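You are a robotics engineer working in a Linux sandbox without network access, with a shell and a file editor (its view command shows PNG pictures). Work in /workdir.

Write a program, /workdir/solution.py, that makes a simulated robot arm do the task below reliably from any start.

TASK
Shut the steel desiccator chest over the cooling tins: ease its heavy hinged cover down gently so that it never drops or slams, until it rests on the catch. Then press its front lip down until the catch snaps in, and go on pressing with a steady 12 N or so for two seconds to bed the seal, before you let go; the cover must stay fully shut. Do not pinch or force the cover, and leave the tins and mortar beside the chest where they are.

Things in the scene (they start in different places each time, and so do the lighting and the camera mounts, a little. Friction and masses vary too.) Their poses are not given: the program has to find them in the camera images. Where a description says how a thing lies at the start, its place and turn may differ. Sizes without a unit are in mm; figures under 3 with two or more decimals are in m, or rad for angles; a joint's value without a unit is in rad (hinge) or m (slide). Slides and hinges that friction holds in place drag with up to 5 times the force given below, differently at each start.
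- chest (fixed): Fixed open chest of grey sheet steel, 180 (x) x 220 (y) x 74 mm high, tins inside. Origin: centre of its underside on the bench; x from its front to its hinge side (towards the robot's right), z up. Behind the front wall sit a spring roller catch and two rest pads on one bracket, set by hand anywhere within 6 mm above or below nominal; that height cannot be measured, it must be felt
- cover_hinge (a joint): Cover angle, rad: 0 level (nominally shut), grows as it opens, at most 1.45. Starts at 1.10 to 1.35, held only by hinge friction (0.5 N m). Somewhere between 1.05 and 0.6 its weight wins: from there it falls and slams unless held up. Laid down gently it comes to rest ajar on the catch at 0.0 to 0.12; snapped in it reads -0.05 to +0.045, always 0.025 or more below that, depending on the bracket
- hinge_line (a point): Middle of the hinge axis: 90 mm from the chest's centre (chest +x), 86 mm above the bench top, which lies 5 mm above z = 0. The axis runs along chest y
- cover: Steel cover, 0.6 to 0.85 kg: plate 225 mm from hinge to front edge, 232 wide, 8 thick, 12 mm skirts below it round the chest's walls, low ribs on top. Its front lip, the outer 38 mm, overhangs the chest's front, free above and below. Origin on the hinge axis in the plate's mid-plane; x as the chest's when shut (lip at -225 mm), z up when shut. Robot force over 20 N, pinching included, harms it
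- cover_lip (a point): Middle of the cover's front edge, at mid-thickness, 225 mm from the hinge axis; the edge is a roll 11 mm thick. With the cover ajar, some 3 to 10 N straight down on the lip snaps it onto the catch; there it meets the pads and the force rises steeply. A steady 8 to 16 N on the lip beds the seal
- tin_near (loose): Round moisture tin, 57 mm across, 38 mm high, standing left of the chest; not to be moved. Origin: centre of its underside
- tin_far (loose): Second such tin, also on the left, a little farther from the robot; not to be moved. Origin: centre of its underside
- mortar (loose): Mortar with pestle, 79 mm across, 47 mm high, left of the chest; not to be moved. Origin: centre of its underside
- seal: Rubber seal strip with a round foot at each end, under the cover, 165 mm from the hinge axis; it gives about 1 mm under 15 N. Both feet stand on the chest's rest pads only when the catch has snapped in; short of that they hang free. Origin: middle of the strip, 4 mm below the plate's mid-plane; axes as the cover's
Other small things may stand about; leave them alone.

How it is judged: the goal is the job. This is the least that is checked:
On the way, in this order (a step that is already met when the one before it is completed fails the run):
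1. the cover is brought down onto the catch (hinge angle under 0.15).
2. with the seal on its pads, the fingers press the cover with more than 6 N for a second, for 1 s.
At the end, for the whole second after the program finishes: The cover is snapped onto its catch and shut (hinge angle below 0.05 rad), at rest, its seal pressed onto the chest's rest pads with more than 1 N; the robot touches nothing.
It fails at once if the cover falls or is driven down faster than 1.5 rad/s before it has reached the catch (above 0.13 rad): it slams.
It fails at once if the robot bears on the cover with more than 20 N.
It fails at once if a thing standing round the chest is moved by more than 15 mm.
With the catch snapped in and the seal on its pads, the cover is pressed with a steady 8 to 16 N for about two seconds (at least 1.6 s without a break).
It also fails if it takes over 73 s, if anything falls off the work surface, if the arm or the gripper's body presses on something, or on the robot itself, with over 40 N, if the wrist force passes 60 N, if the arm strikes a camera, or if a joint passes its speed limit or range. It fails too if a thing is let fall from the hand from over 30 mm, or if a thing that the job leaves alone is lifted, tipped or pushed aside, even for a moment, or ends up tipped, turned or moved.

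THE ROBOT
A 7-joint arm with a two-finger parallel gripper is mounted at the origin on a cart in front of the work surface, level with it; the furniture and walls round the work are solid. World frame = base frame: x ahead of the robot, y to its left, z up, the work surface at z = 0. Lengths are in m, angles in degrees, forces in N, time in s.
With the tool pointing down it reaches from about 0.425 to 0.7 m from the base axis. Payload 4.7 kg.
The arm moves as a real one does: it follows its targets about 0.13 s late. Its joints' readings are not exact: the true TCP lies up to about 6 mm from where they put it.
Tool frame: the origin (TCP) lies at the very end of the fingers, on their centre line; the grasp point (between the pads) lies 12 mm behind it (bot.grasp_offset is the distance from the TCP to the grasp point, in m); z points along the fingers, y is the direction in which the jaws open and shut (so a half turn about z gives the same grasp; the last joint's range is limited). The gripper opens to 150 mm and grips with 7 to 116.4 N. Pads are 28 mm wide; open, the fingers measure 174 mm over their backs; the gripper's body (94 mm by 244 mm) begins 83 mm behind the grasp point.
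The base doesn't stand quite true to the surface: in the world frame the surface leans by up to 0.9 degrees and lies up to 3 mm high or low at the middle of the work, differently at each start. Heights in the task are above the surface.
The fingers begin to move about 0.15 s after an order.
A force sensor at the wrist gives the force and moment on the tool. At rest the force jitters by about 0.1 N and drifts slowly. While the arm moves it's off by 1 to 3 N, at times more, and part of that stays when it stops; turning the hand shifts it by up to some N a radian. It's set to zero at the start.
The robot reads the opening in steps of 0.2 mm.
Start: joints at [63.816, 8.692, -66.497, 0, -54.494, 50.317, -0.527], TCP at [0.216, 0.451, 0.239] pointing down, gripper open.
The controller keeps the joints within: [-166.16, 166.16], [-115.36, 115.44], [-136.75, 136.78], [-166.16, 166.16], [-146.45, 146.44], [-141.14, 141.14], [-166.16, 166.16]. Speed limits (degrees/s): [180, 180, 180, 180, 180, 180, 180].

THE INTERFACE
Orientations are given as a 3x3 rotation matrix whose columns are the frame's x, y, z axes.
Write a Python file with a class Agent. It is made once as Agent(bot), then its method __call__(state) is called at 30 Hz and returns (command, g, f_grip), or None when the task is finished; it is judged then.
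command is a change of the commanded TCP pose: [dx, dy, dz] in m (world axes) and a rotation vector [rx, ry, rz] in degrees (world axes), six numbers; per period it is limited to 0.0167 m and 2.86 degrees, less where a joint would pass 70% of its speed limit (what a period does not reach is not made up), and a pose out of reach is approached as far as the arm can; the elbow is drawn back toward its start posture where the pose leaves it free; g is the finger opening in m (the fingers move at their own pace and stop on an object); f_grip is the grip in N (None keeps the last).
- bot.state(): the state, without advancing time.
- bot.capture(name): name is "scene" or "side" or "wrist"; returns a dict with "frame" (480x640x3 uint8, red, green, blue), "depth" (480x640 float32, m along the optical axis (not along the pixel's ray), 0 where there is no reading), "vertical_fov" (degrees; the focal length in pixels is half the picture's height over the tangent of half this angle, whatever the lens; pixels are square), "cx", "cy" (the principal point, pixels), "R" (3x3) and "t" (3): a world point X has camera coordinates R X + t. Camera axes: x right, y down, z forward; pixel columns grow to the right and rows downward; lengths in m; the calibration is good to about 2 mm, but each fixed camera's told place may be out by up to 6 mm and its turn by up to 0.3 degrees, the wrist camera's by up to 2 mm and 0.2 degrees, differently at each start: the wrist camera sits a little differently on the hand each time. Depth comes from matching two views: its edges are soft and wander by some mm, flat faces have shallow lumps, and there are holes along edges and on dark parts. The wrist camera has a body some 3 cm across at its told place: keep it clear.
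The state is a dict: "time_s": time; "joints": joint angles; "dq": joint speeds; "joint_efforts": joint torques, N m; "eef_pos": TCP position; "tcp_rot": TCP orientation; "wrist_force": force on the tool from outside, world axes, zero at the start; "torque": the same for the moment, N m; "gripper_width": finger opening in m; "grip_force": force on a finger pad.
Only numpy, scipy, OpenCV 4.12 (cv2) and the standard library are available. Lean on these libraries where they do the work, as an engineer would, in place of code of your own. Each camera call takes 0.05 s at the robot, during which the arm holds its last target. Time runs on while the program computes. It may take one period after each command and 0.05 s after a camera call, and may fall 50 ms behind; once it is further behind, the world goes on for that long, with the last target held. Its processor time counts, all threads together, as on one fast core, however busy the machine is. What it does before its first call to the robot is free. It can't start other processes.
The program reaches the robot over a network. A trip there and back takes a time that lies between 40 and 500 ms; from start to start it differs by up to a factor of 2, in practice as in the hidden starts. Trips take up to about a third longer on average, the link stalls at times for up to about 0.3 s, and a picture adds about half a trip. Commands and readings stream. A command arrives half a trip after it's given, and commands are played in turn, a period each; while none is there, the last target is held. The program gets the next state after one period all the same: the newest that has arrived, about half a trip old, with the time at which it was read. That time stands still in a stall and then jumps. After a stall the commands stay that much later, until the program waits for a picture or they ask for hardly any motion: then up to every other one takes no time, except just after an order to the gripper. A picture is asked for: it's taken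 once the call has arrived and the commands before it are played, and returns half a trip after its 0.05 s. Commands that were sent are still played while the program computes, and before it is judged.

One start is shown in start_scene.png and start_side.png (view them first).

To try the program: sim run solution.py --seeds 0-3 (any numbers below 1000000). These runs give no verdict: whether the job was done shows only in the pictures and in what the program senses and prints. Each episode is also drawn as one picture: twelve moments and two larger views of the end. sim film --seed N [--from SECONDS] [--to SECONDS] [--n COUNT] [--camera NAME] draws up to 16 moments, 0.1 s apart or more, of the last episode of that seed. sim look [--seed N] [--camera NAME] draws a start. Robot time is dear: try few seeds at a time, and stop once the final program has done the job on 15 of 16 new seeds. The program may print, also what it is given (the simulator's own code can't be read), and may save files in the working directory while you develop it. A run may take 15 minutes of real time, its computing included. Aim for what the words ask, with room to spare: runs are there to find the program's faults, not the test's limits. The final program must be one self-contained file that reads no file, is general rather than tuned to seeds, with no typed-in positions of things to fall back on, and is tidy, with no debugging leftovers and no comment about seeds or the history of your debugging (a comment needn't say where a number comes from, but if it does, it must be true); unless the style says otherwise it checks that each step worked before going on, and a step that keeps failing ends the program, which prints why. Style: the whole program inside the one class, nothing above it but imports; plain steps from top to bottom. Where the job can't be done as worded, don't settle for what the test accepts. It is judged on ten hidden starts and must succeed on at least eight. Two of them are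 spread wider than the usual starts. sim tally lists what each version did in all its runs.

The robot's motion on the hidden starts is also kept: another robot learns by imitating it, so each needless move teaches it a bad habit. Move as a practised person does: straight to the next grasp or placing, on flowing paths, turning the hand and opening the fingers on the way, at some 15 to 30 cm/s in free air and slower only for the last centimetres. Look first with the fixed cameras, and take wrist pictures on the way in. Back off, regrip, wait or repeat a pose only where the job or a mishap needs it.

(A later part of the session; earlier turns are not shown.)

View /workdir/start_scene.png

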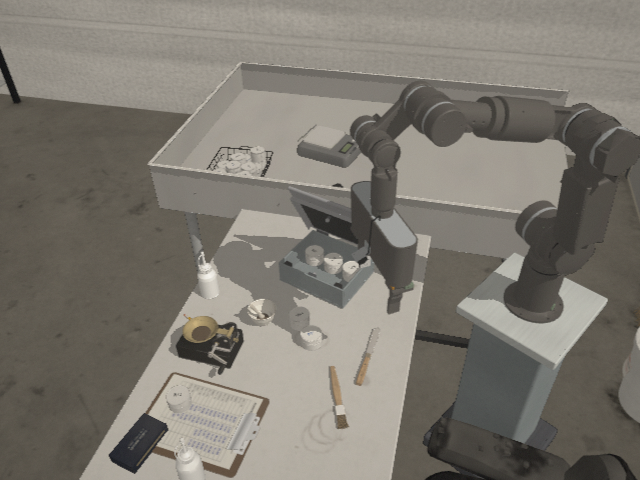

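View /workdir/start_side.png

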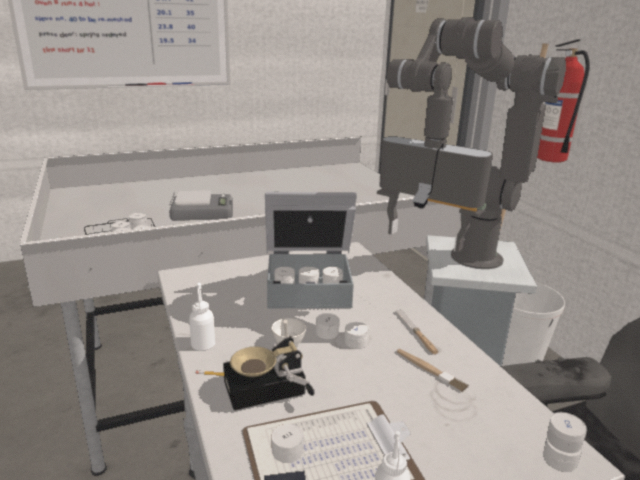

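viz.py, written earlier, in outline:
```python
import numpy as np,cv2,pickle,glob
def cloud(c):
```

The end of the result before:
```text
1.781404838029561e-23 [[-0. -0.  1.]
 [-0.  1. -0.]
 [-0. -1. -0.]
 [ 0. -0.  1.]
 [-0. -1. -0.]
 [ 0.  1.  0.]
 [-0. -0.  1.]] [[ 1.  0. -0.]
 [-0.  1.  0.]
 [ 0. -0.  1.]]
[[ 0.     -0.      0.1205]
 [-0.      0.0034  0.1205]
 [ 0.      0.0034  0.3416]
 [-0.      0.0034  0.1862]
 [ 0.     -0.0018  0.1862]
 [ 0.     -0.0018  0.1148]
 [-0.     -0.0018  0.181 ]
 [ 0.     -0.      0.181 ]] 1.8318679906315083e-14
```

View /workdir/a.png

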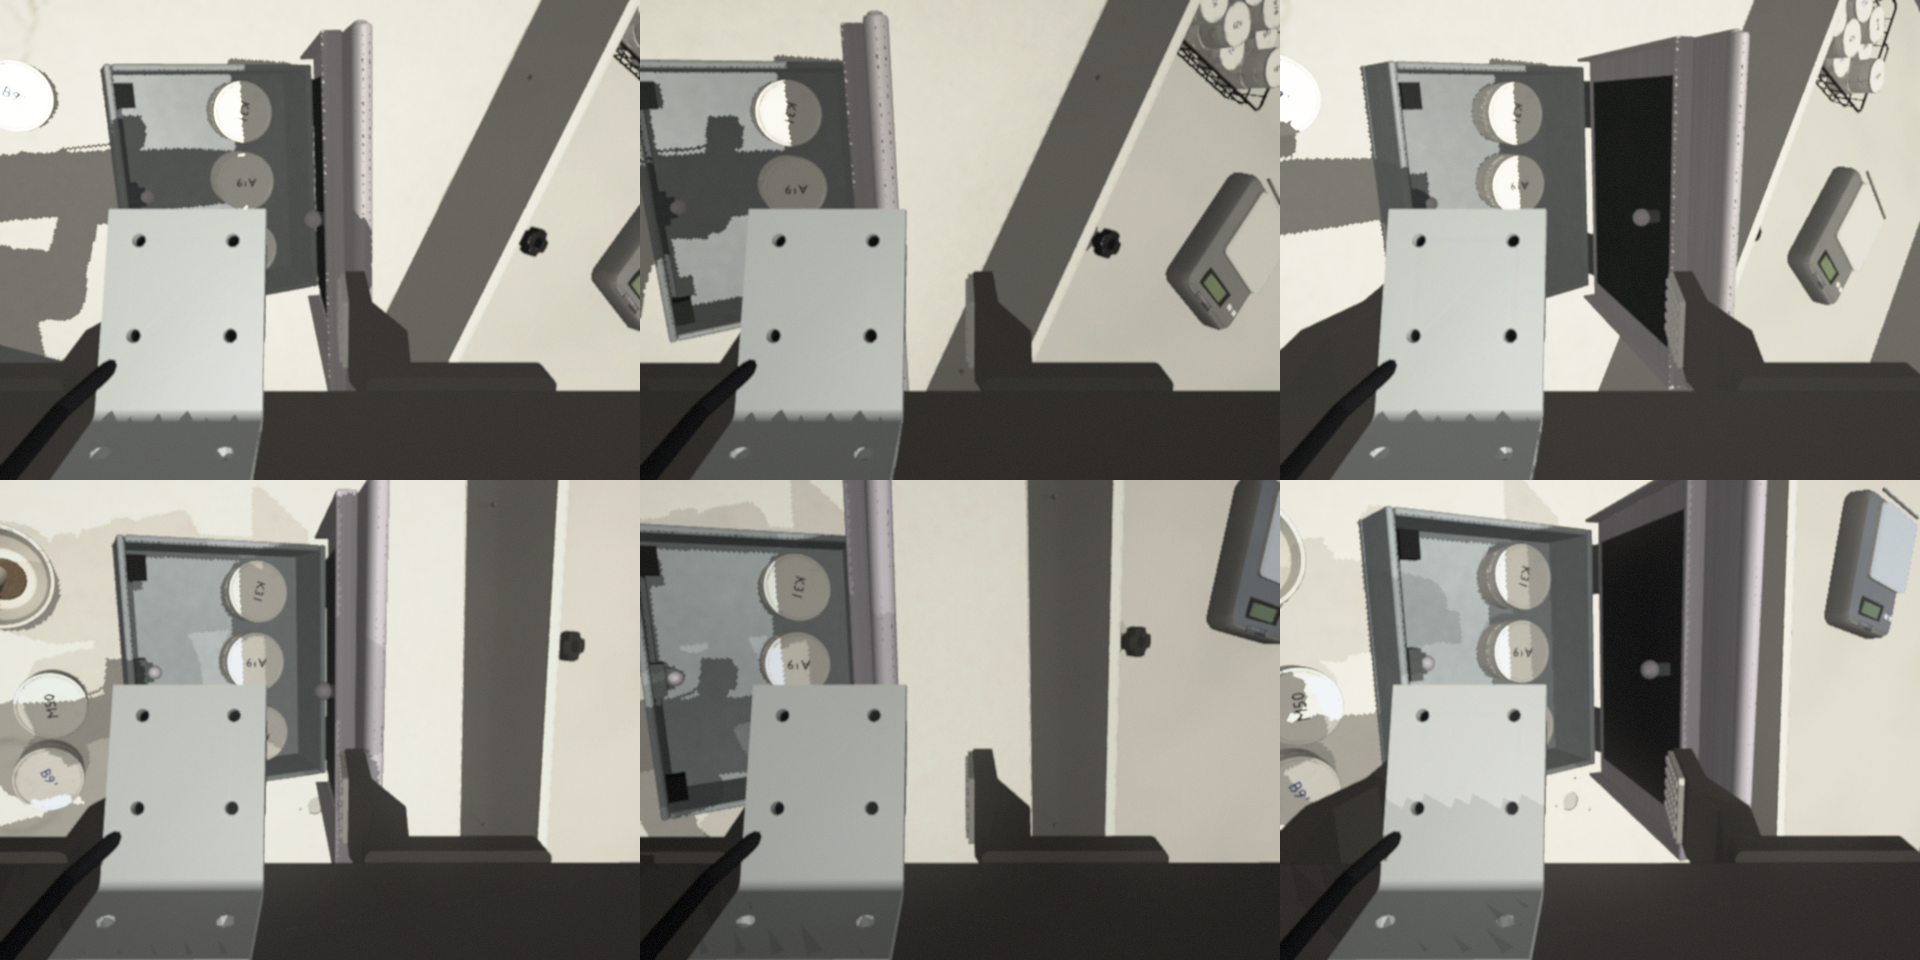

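```bash
cd /workdir; cat > v4.py <<'E'
from viz import *
rows=[]
for k in(270,339):
    c,l,(h,yaw,th)=pickle.load(open('data/e%d.pkl'%k,'rb'))
    R=cv2.Rodrigues(np.array([0,0,yaw]))[0];row=[]
    for i in (0,2,3):
        P,C=cloud(c[i]['wrist']);P=(P-h*[1,1,0])@R;m=abs(P[:,1])<.095
        t=np.linspace(0,.225,200);M=np.r_[np.c_[-t*np.cos(th),0*t,.091+t*np.sin(th)],np.c_[0*t-.18,0*t,.005+t/.225*.074]]
        row.append(plot(np.r_[P[m],M],np.r_[C[m]//2,np.tile([0,0,255],(400,1))],0,2,(-.28,.04),(-.02,.35),2000))
    rows.append(np.hstack(row))
cv2.imwrite('b.png',np.vstack(rows))
x=c[3];P,C=cloud(x['wrist']);P=(P-x['st']['eef_pos'])@x['st']['tcp_rot'];m=abs(P[:,0])<.03
print((-x['wrist']['R'].T@x['wrist']['t']-x['st']['eef_pos'])@x['st']['tcp_rot'])
a=plot(P[m],C[m],1,2,(-.13,.13),(-.11,.01),5000)
b=cv2.resize((255*(x['wrist']['frame'][250:400,:,::-1]/255.)**.5).astype(np.uint8),(1300,305))
c2=pickle.load(open('data/e270.pkl','rb'))[0][3]
cv2.imwrite('a.png',np.vstack([a,b,cv2.resize(c2['side']['frame'][150:300,250:510,::-1],None,fx=5,fy=5,interpolation=cv2.INTER_CUBIC)]))
for s in l[:22]:print(s['time_s'],s['eef_pos'].round(4),s['wrist_force'].round(2))
E
python3 v4.py
```

View /workdir/b.png

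View /workdir/a.png

```text
[-0.0807052  -0.02399157 -0.20093948]
0.0 [0.2106 0.4494 0.2346] [0. 0. 0.]
0.2833 [0.2107 0.4495 0.2348] [ 0.07 -0.13  0.13]
0.3167 [0.2107 0.4495 0.2348] [0.18 0.03 0.17]
0.3417 [0.2106 0.4495 0.2348] [ 0.17 -0.09 -0.03]
0.3833 [0.2107 0.4495 0.2348] [-0.17  0.03 -0.23]
0.4167 [0.2107 0.4496 0.2349] [ 0.05 -0.03 -0.17]
0.4417 [0.2107 0.4497 0.2351] [-0.02 -0.05 -0.29]
0.4833 [0.2109 0.4501 0.2356] [-0.2   0.25 -0.52]
0.5083 [0.2114 0.4503 0.2362] [-0.63  0.4  -0.57]
0.5417 [0.2125 0.4506 0.2372] [-1.1   0.28 -0.65]
0.5833 [0.2148 0.4507 0.2387] [-0.55 -0.23  0.13]
0.6167 [0.217  0.451  0.2396] [-0.02 -0.16  0.64]
0.65 [0.2192 0.4512 0.2403] [-0.03  0.16  0.21]
0.6833 [0.2214 0.4512 0.241 ] [-0.36  0.16  0.36]
0.7167 [0.2238 0.4512 0.2417] [-0.77  0.17 -0.21]
0.75 [0.2265 0.4513 0.2425] [-0.67  0.31 -0.27]
0.7833 [0.2295 0.4514 0.2434] [-0.01  0.08 -0.14]
0.8167 [0.2326 0.4516 0.2443] [0.09 0.09 0.43]
0.85 [0.2359 0.4517 0.2453] [-0.29  0.66 -0.26]
0.8833 [0.2395 0.4519 0.2464] [-0.09  0.55 -0.4 ]
0.9167 [0.2432 0.4521 0.2475] [ 0.28  0.55 -0.57]
0.95 [0.247  0.4523 0.2487] [ 0.07  0.07 -0.88]
```

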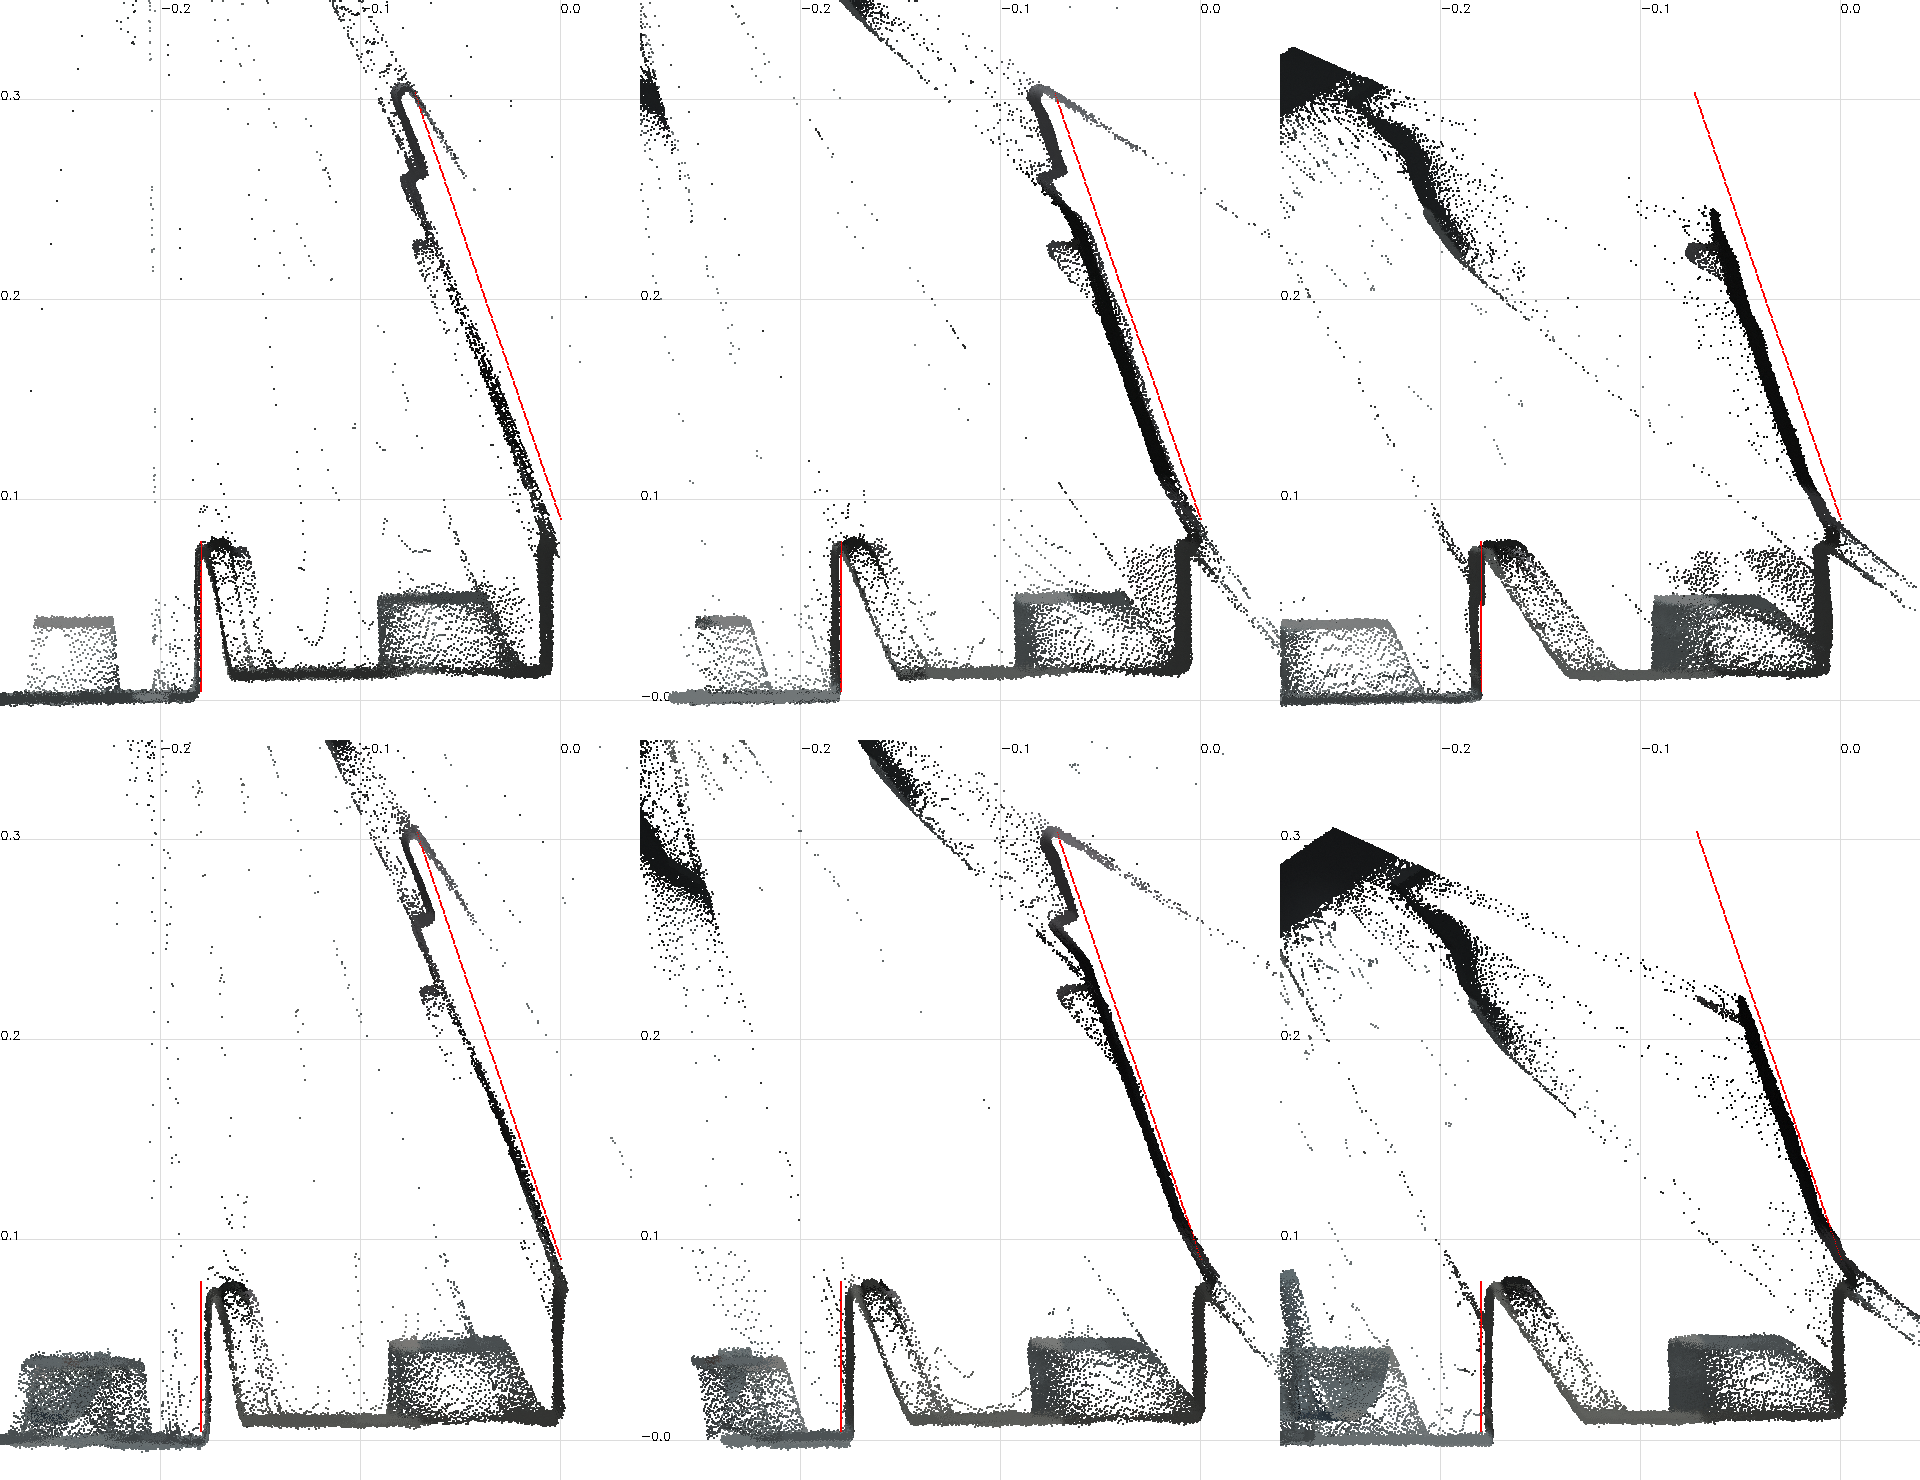

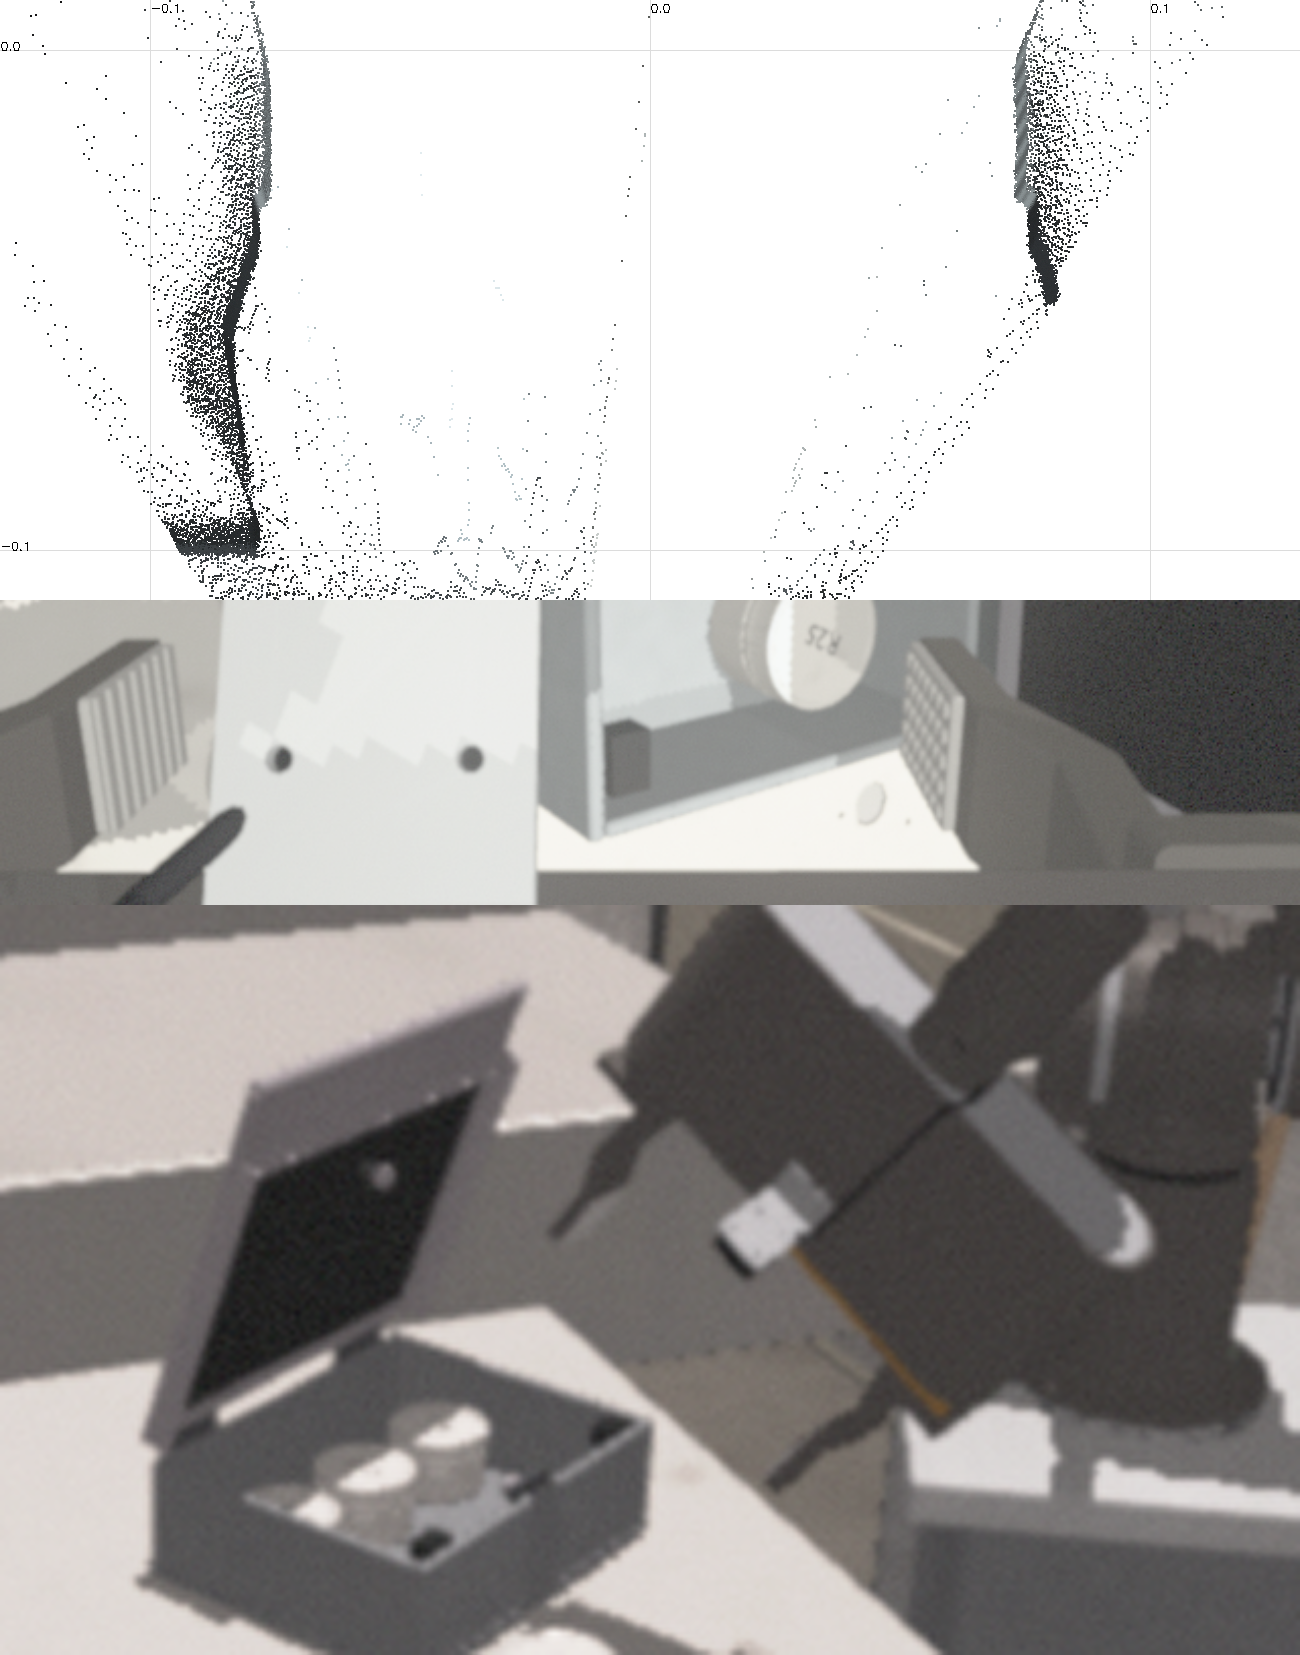

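```bash
cd /workdir; cat > fit.py <<'E'
from viz import *
from scipy.spatial.transform import Rotation
from scipy.optimize import least_squares
import time
FACES=[(0,2,-.086,(-.30,-.10,0),(-.195,.10,0)),(0,0,-.180,(0,-.095,-.075),(0,.095,-.025)),(0,0,-.004,(0,-.09,-.06),(0,.09,-.025)),
(0,2,-.075,(-.14,-.09,0),(-.10,.09,0)),(1,2,-.004,(-.218,-.095,0),(-.195,.095,0)),(1,2,-.005,(-.14,-.085,0),(-.03,.085,0)),(0,1,.106,(-.15,0,-.06),(-.02,0,-.025))]
def loc(P,x,c):
    Q=(P-x[:3])@Rotation.from_euler('ZYX',x[3:6]).as_matrix()
    return Q@Rotation.from_euler('y',x[6]).as_matrix() if c else Q
rows=[]
for k in(270,339):
    c,l,(h,yaw,th)=pickle.load(open('data/e%d.pkl'%k,'rb'));row=[]
    for i in(0,1,2):
        PP,C=cloud(c[i]['wrist']);P=PP[::7];x=np.r_[h,yaw,0,0,th];t0=time.time()
        for tol in(.015,.007,.004):
            S=[]
            for cv,ax,off,lo,hi in FACES:
                lo=np.array(lo,float);hi=np.array(hi,float);lo[ax]=off-tol;hi[ax]=off+tol
                Q=loc(P,x,cv);s=P[((Q>lo)&(Q<hi)).all(1)];S.append(s[::len(s)//150+1])
            f=lambda x:[loc(s,x,F[0])[:,F[1]]-F[2] for s,F in zip(S,FACES)]
            x=least_squares(lambda x:np.concatenate(f(x)),x,loss='soft_l1',f_scale=.001).x
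        print(x.round(4),[(len(r),round(float(np.median(r))*1e3,1)) for r in f(x)],round(time.time()-t0,2))
        Q=loc(PP,x,1);m=abs(Q[:,1])<.09;t=np.linspace(0,6.3,100)
        row.append(plot(np.r_[Q[m],np.c_[-.225+.0055*np.cos(t),t,.0055*np.sin(t)]],np.r_[C[m]//2,np.tile([0,0,255],(100,1))],0,2,(-.24,-.16),(-.03,.02),7000))
    rows.append(np.hstack(row))
cv2.imwrite('b.png',np.vstack(rows))
c,l,_=pickle.load(open('data/e270.pkl','rb'))
np.set_printoptions(suppress=True,linewidth=200)
for s in l[:14]+l[70:100:2]+l[118:140:2]+l[168:196:2]:print(s['time_s'],s['eef_pos'].round(4),s['joints'].round(2),s['wrist_force'].round(1))
E
python3 fit.py
```

View /workdir/b.png

```text
[ 5.0940e-01  2.7640e-01  8.9400e-02 -5.0980e-01 -9.1000e-03 -6.0000e-04
  1.2475e+00] [(147, 0.2), (64, 2.4), (102, -0.5), (136, -0.0), (78, 0.6), (121, -1.1), (46, 0.1)] 0.06
[ 0.521   0.2688  0.0912 -0.5122 -0.0195 -0.0094  1.189 ] [(81, 0.4), (96, -0.1), (0, nan), (144, -0.2), (59, -0.1), (0, nan), (70, -0.1)] 0.06
[ 5.0920e-01  2.7630e-01  8.9400e-02 -5.1400e-01 -8.2000e-03 -9.0000e-04
  1.2422e+00] [(147, 0.1), (111, 1.5), (120, -0.6), (124, 0.1), (132, 0.5), (150, -1.1), (53, 0.1)] 0.05
[ 0.5799  0.3353  0.0849 -1.0782  0.0055 -0.0159  1.2245] [(141, 0.0), (69, 1.1), (109, -0.4), (132, -0.0), (88, 0.2), (84, -0.8), (95, 0.1)] 0.05
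[ 0.5854  0.3251  0.0876 -1.0736 -0.0123 -0.0283  1.1797] [(89, 0.1), (95, -0.2), (0, nan), (143, -0.1), (59, -0.1), (0, nan), (117, -0.1)] 0.06
[ 5.8090e-01  3.3500e-01  8.6700e-02 -1.0792e+00 -1.1000e-03 -2.2100e-02
  1.2283e+00] [(147, 0.0), (124, 1.0), (134, -0.6), (148, 0.1), (132, 0.4), (148, -0.8), (77, 0.1)] 0.05
0.0 [0.2166 0.4493 0.2346] [ 63.5    9.07 -66.52   0.26 -54.78  50.15  -0.53] [0. 0. 0.]
0.2833 [0.2167 0.4493 0.2347] [ 63.5    9.07 -66.5    0.25 -54.78  50.15  -0.53] [ 0.2 -0.3 -0.1]
0.3083 [0.2167 0.4493 0.2347] [ 63.5    9.07 -66.5    0.25 -54.78  50.15  -0.53] [ 0.2  0.  -0. ]
0.35 [0.2167 0.4494 0.2347] [ 63.5    9.07 -66.5    0.26 -54.78  50.15  -0.53] [ 0.  -0.1  0. ]
0.3833 [0.2167 0.4493 0.2347] [ 63.5    9.07 -66.5    0.25 -54.78  50.15  -0.53] [ 0.2 -0.   0. ]
0.4083 [0.2167 0.4493 0.2347] [ 63.5    9.07 -66.5    0.25 -54.78  50.15  -0.53] [ 0.3 -0.1 -0.1]
0.45 [0.2167 0.4494 0.2348] [ 63.5    9.08 -66.49   0.26 -54.78  50.15  -0.53] [-0.1 -0.1 -0.2]
0.4833 [0.2168 0.4495 0.2349] [ 63.5    9.08 -66.47   0.25 -54.78  50.15  -0.53] [ 0.2 -0.4 -0. ]
0.5167 [0.2172 0.4494 0.2351] [ 63.51   9.08 -66.45   0.19 -54.78  50.15  -0.53] [-0.4 -0.3 -0.3]
0.55 [0.218  0.4492 0.2354] [ 63.51   9.08 -66.42   0.08 -54.78  50.15  -0.53] [0.3 0.2 0.2]
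0.575 [0.2187 0.449  0.2356] [ 63.52   9.08 -66.38  -0.02 -54.78  50.17  -0.53] [ 0.2 -0.1  0.2]
0.6167 [0.2198 0.4485 0.2361] [ 63.54   9.06 -66.34  -0.2  -54.78  50.2   -0.53] [ 0.1 -0.1 -0.4]
0.65 [0.2205 0.4479 0.2369] [ 63.58   9.02 -66.29  -0.36 -54.78  50.28  -0.53] [ 0.   0.2 -0.5]
0.6833 [0.2214 0.4472 0.2379] [ 63.61   8.97 -66.22  -0.53 -54.78  50.38  -0.55] [-0.1  0.  -0.4]
2.575 [0.376  0.3477 0.3331] [ 63.56   8.37 -59.97 -25.65 -55.    56.08  -6.  ] [ 0.1 -0.3 -0.3]
2.65 [0.3794 0.3459 0.335 ] [ 63.51   8.37 -59.94 -26.16 -54.95  56.07  -6.14] [ 0.4 -0.3 -0.6]
2.7167 [0.382  0.345  0.3364] [ 63.47   8.37 -59.92 -26.51 -54.9   55.98  -6.24] [ 0.5  0.  -0.3]
2.7833 [0.3839 0.3443 0.3374] [ 63.45   8.37 -59.91 -26.77 -54.87  55.93  -6.31] [ 0.3 -0.5 -0.1]
2.85 [0.3852 0.3438 0.338 ] [ 63.43   8.37 -59.9  -26.94 -54.84  55.89  -6.36] [ 0.6 -0.3  0. ]
2.9167 [0.3858 0.3436 0.3384] [ 63.42   8.37 -59.9  -27.02 -54.83  55.87  -6.38] [ 0.2 -0.2 -0.3]
2.9833 [0.3861 0.3436 0.3385] [ 63.42   8.37 -59.9  -27.06 -54.82  55.85  -6.39] [ 0.2 -0.3 -0.2]
3.05 [0.3863 0.3437 0.3386] [ 63.42   8.37 -59.9  -27.07 -54.81  55.84  -6.4 ] [ 0.1 -0.2 -0.2]
3.5333 [0.3865 0.3439 0.3379] [ 63.42   8.46 -59.9  -27.09 -54.79  55.83  -6.4 ] [ 0.1 -0.3 -0.2]
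3.5917 [0.3865 0.3439 0.3378] [ 63.42   8.47 -59.9  -27.09 -54.79  55.83  -6.4 ] [ 0.2 -0.3 -0.2]
3.6583 [0.3865 0.3439 0.3378] [ 63.42   8.47 -59.9  -27.09 -54.79  55.82  -6.4 ] [-0.1 -0.5  0. ]
3.7333 [0.3873 0.344  0.338 ] [ 63.39   8.47 -59.9  -27.14 -54.79  55.74  -6.46] [-0.1  0.  -0. ]
3.8 [0.3892 0.3435 0.3387] [ 63.3    8.47 -59.9  -27.29 -54.74  55.65  -6.55] [ 0.1  0.3 -0.2]
3.8583 [0.3916 0.3428 0.3394] [ 63.17   8.47 -59.9  -27.48 -54.69  55.52  -6.68] [-0.5  0.4 -0.4]
3.9333 [0.3958 0.3414 0.3404] [ 62.96   8.45 -59.98 -27.82 -54.6   55.28  -6.9 ] [0.1 0.5 1.3]
4.6 [0.437  0.3144 0.3361] [ 60.37   7.99 -63.2  -31.46 -53.68  52.45  -9.21] [ 0.4 -0.3  0. ]
4.6583 [0.4378 0.3139 0.3361] [ 60.32   7.98 -63.26 -31.54 -53.65  52.38  -9.25] [ 0.3 -0.1 -0.1]
4.725 [0.4383 0.3137 0.3362] [ 60.29   7.96 -63.29 -31.57 -53.64  52.35  -9.28] [ 0.1  0.  -0.3]
4.7917 [0.4384 0.3136 0.3362] [ 60.29   7.96 -63.31 -31.59 -53.63  52.33  -9.29] [ 0.   0.  -0.1]
5.275 [0.4386 0.3135 0.3362] [ 60.28   7.95 -63.32 -31.6  -53.63  52.33  -9.3 ] [ 0.1  0.1 -0.1]
5.3417 [0.4386 0.3135 0.3362] [ 60.28   7.95 -63.32 -31.6  -53.63  52.33  -9.3 ] [-0.1  0.1 -0.2]
5.4083 [0.4386 0.3134 0.3362] [ 60.28   7.95 -63.34 -31.62 -53.62  52.33  -9.3 ] [ 0.   0.2 -0. ]
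5.475 [0.4388 0.3128 0.3359] [ 60.3    7.94 -63.42 -31.71 -53.63  52.32  -9.23] [ 0.9 -0.3 -0.4]
5.5417 [0.4378 0.3134 0.3357] [ 60.56   7.89 -63.59 -31.87 -53.63  52.31  -8.9 ] [ 0.8 -0.9 -0.2]
5.6083 [0.4359 0.3156 0.3352] [ 61.06   7.82 -63.85 -32.11 -53.62  52.24  -8.41] [ 1.  -0.6  0.3]
5.675 [0.4329 0.3183 0.3343] [ 61.76   7.76 -64.2  -32.4  -53.65  52.18  -7.79] [1.  0.1 0.5]
6.675 [0.3434 0.3726 0.3064] [ 79.9    9.85 -69.89 -39.66 -56.25  53.4    8.89] [-0.1  0.4 -0.3]
6.7417 [0.3397 0.3741 0.305 ] [ 80.52  10.14 -69.94 -39.87 -56.33  53.63   9.48] [ 0.1  0.2 -0.3]
6.8 [0.3372 0.3752 0.3041] [ 80.95  10.34 -69.97 -39.99 -56.38  53.79   9.85] [-0.  -0.1 -0.5]
6.8667 [0.335  0.3762 0.3035] [ 81.31  10.48 -69.98 -40.09 -56.42  53.9   10.11] [-0.1  0.  -0.6]
6.9417 [0.3336 0.377  0.3032] [ 81.55  10.56 -69.98 -40.14 -56.45  53.97  10.25] [-0.2  0.1 -0.2]
7.0 [0.3331 0.377  0.3031] [ 81.61  10.59 -69.98 -40.16 -56.47  54.    10.3 ] [-0.1 -0.1 -0. ]
7.075 [0.3334 0.3764 0.3031] [ 81.56  10.61 -69.98 -40.17 -56.49  54.03  10.33] [ 0.1 -0.4 -0.1]
7.6417 [0.3387 0.3711 0.303 ] [ 80.75  10.63 -69.98 -40.2  -56.55  54.06  10.36] [ 0.5 -0.8 -0.2]
7.7083 [0.3386 0.3714 0.303 ] [ 80.78  10.63 -69.97 -40.19 -56.54  54.05  10.36] [-0.2  0.4  0. ]
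7.775 [0.3387 0.3712 0.303 ] [ 80.76  10.63 -69.98 -40.2  -56.54  54.06  10.41] [ 0.5 -0.5 -0. ]
7.8333 [0.3385 0.3709 0.3026] [ 80.77  10.62 -70.06 -40.2  -56.54  54.06  10.52] [-0.2 -0.5  0.5]
7.9 [0.3383 0.3699 0.301 ] [ 80.79  10.64 -70.29 -40.2  -56.55  54.05  10.72] [-0.2 -1.4  0.6]
7.9667 [0.3372 0.371  0.2979] [ 80.88  10.66 -70.6  -40.04 -56.53  53.76  11.02] [0.8 0.1 1.1]
8.0417 [0.3345 0.3726 0.292 ] [ 81.03  10.71 -71.11 -39.62 -56.54  53.34  11.47] [ 0.2 -0.2  0.3]
numpy/_core/fromnumeric.py:3860: RuntimeWarning: Mean of empty slice.
  return _methods._mean(a, axis=axis, dtype=dtype,
numpy/_core/_methods.py:144: RuntimeWarning: invalid value encountered in scalar divide
  ret = ret.dtype.type(ret / rcount)
```

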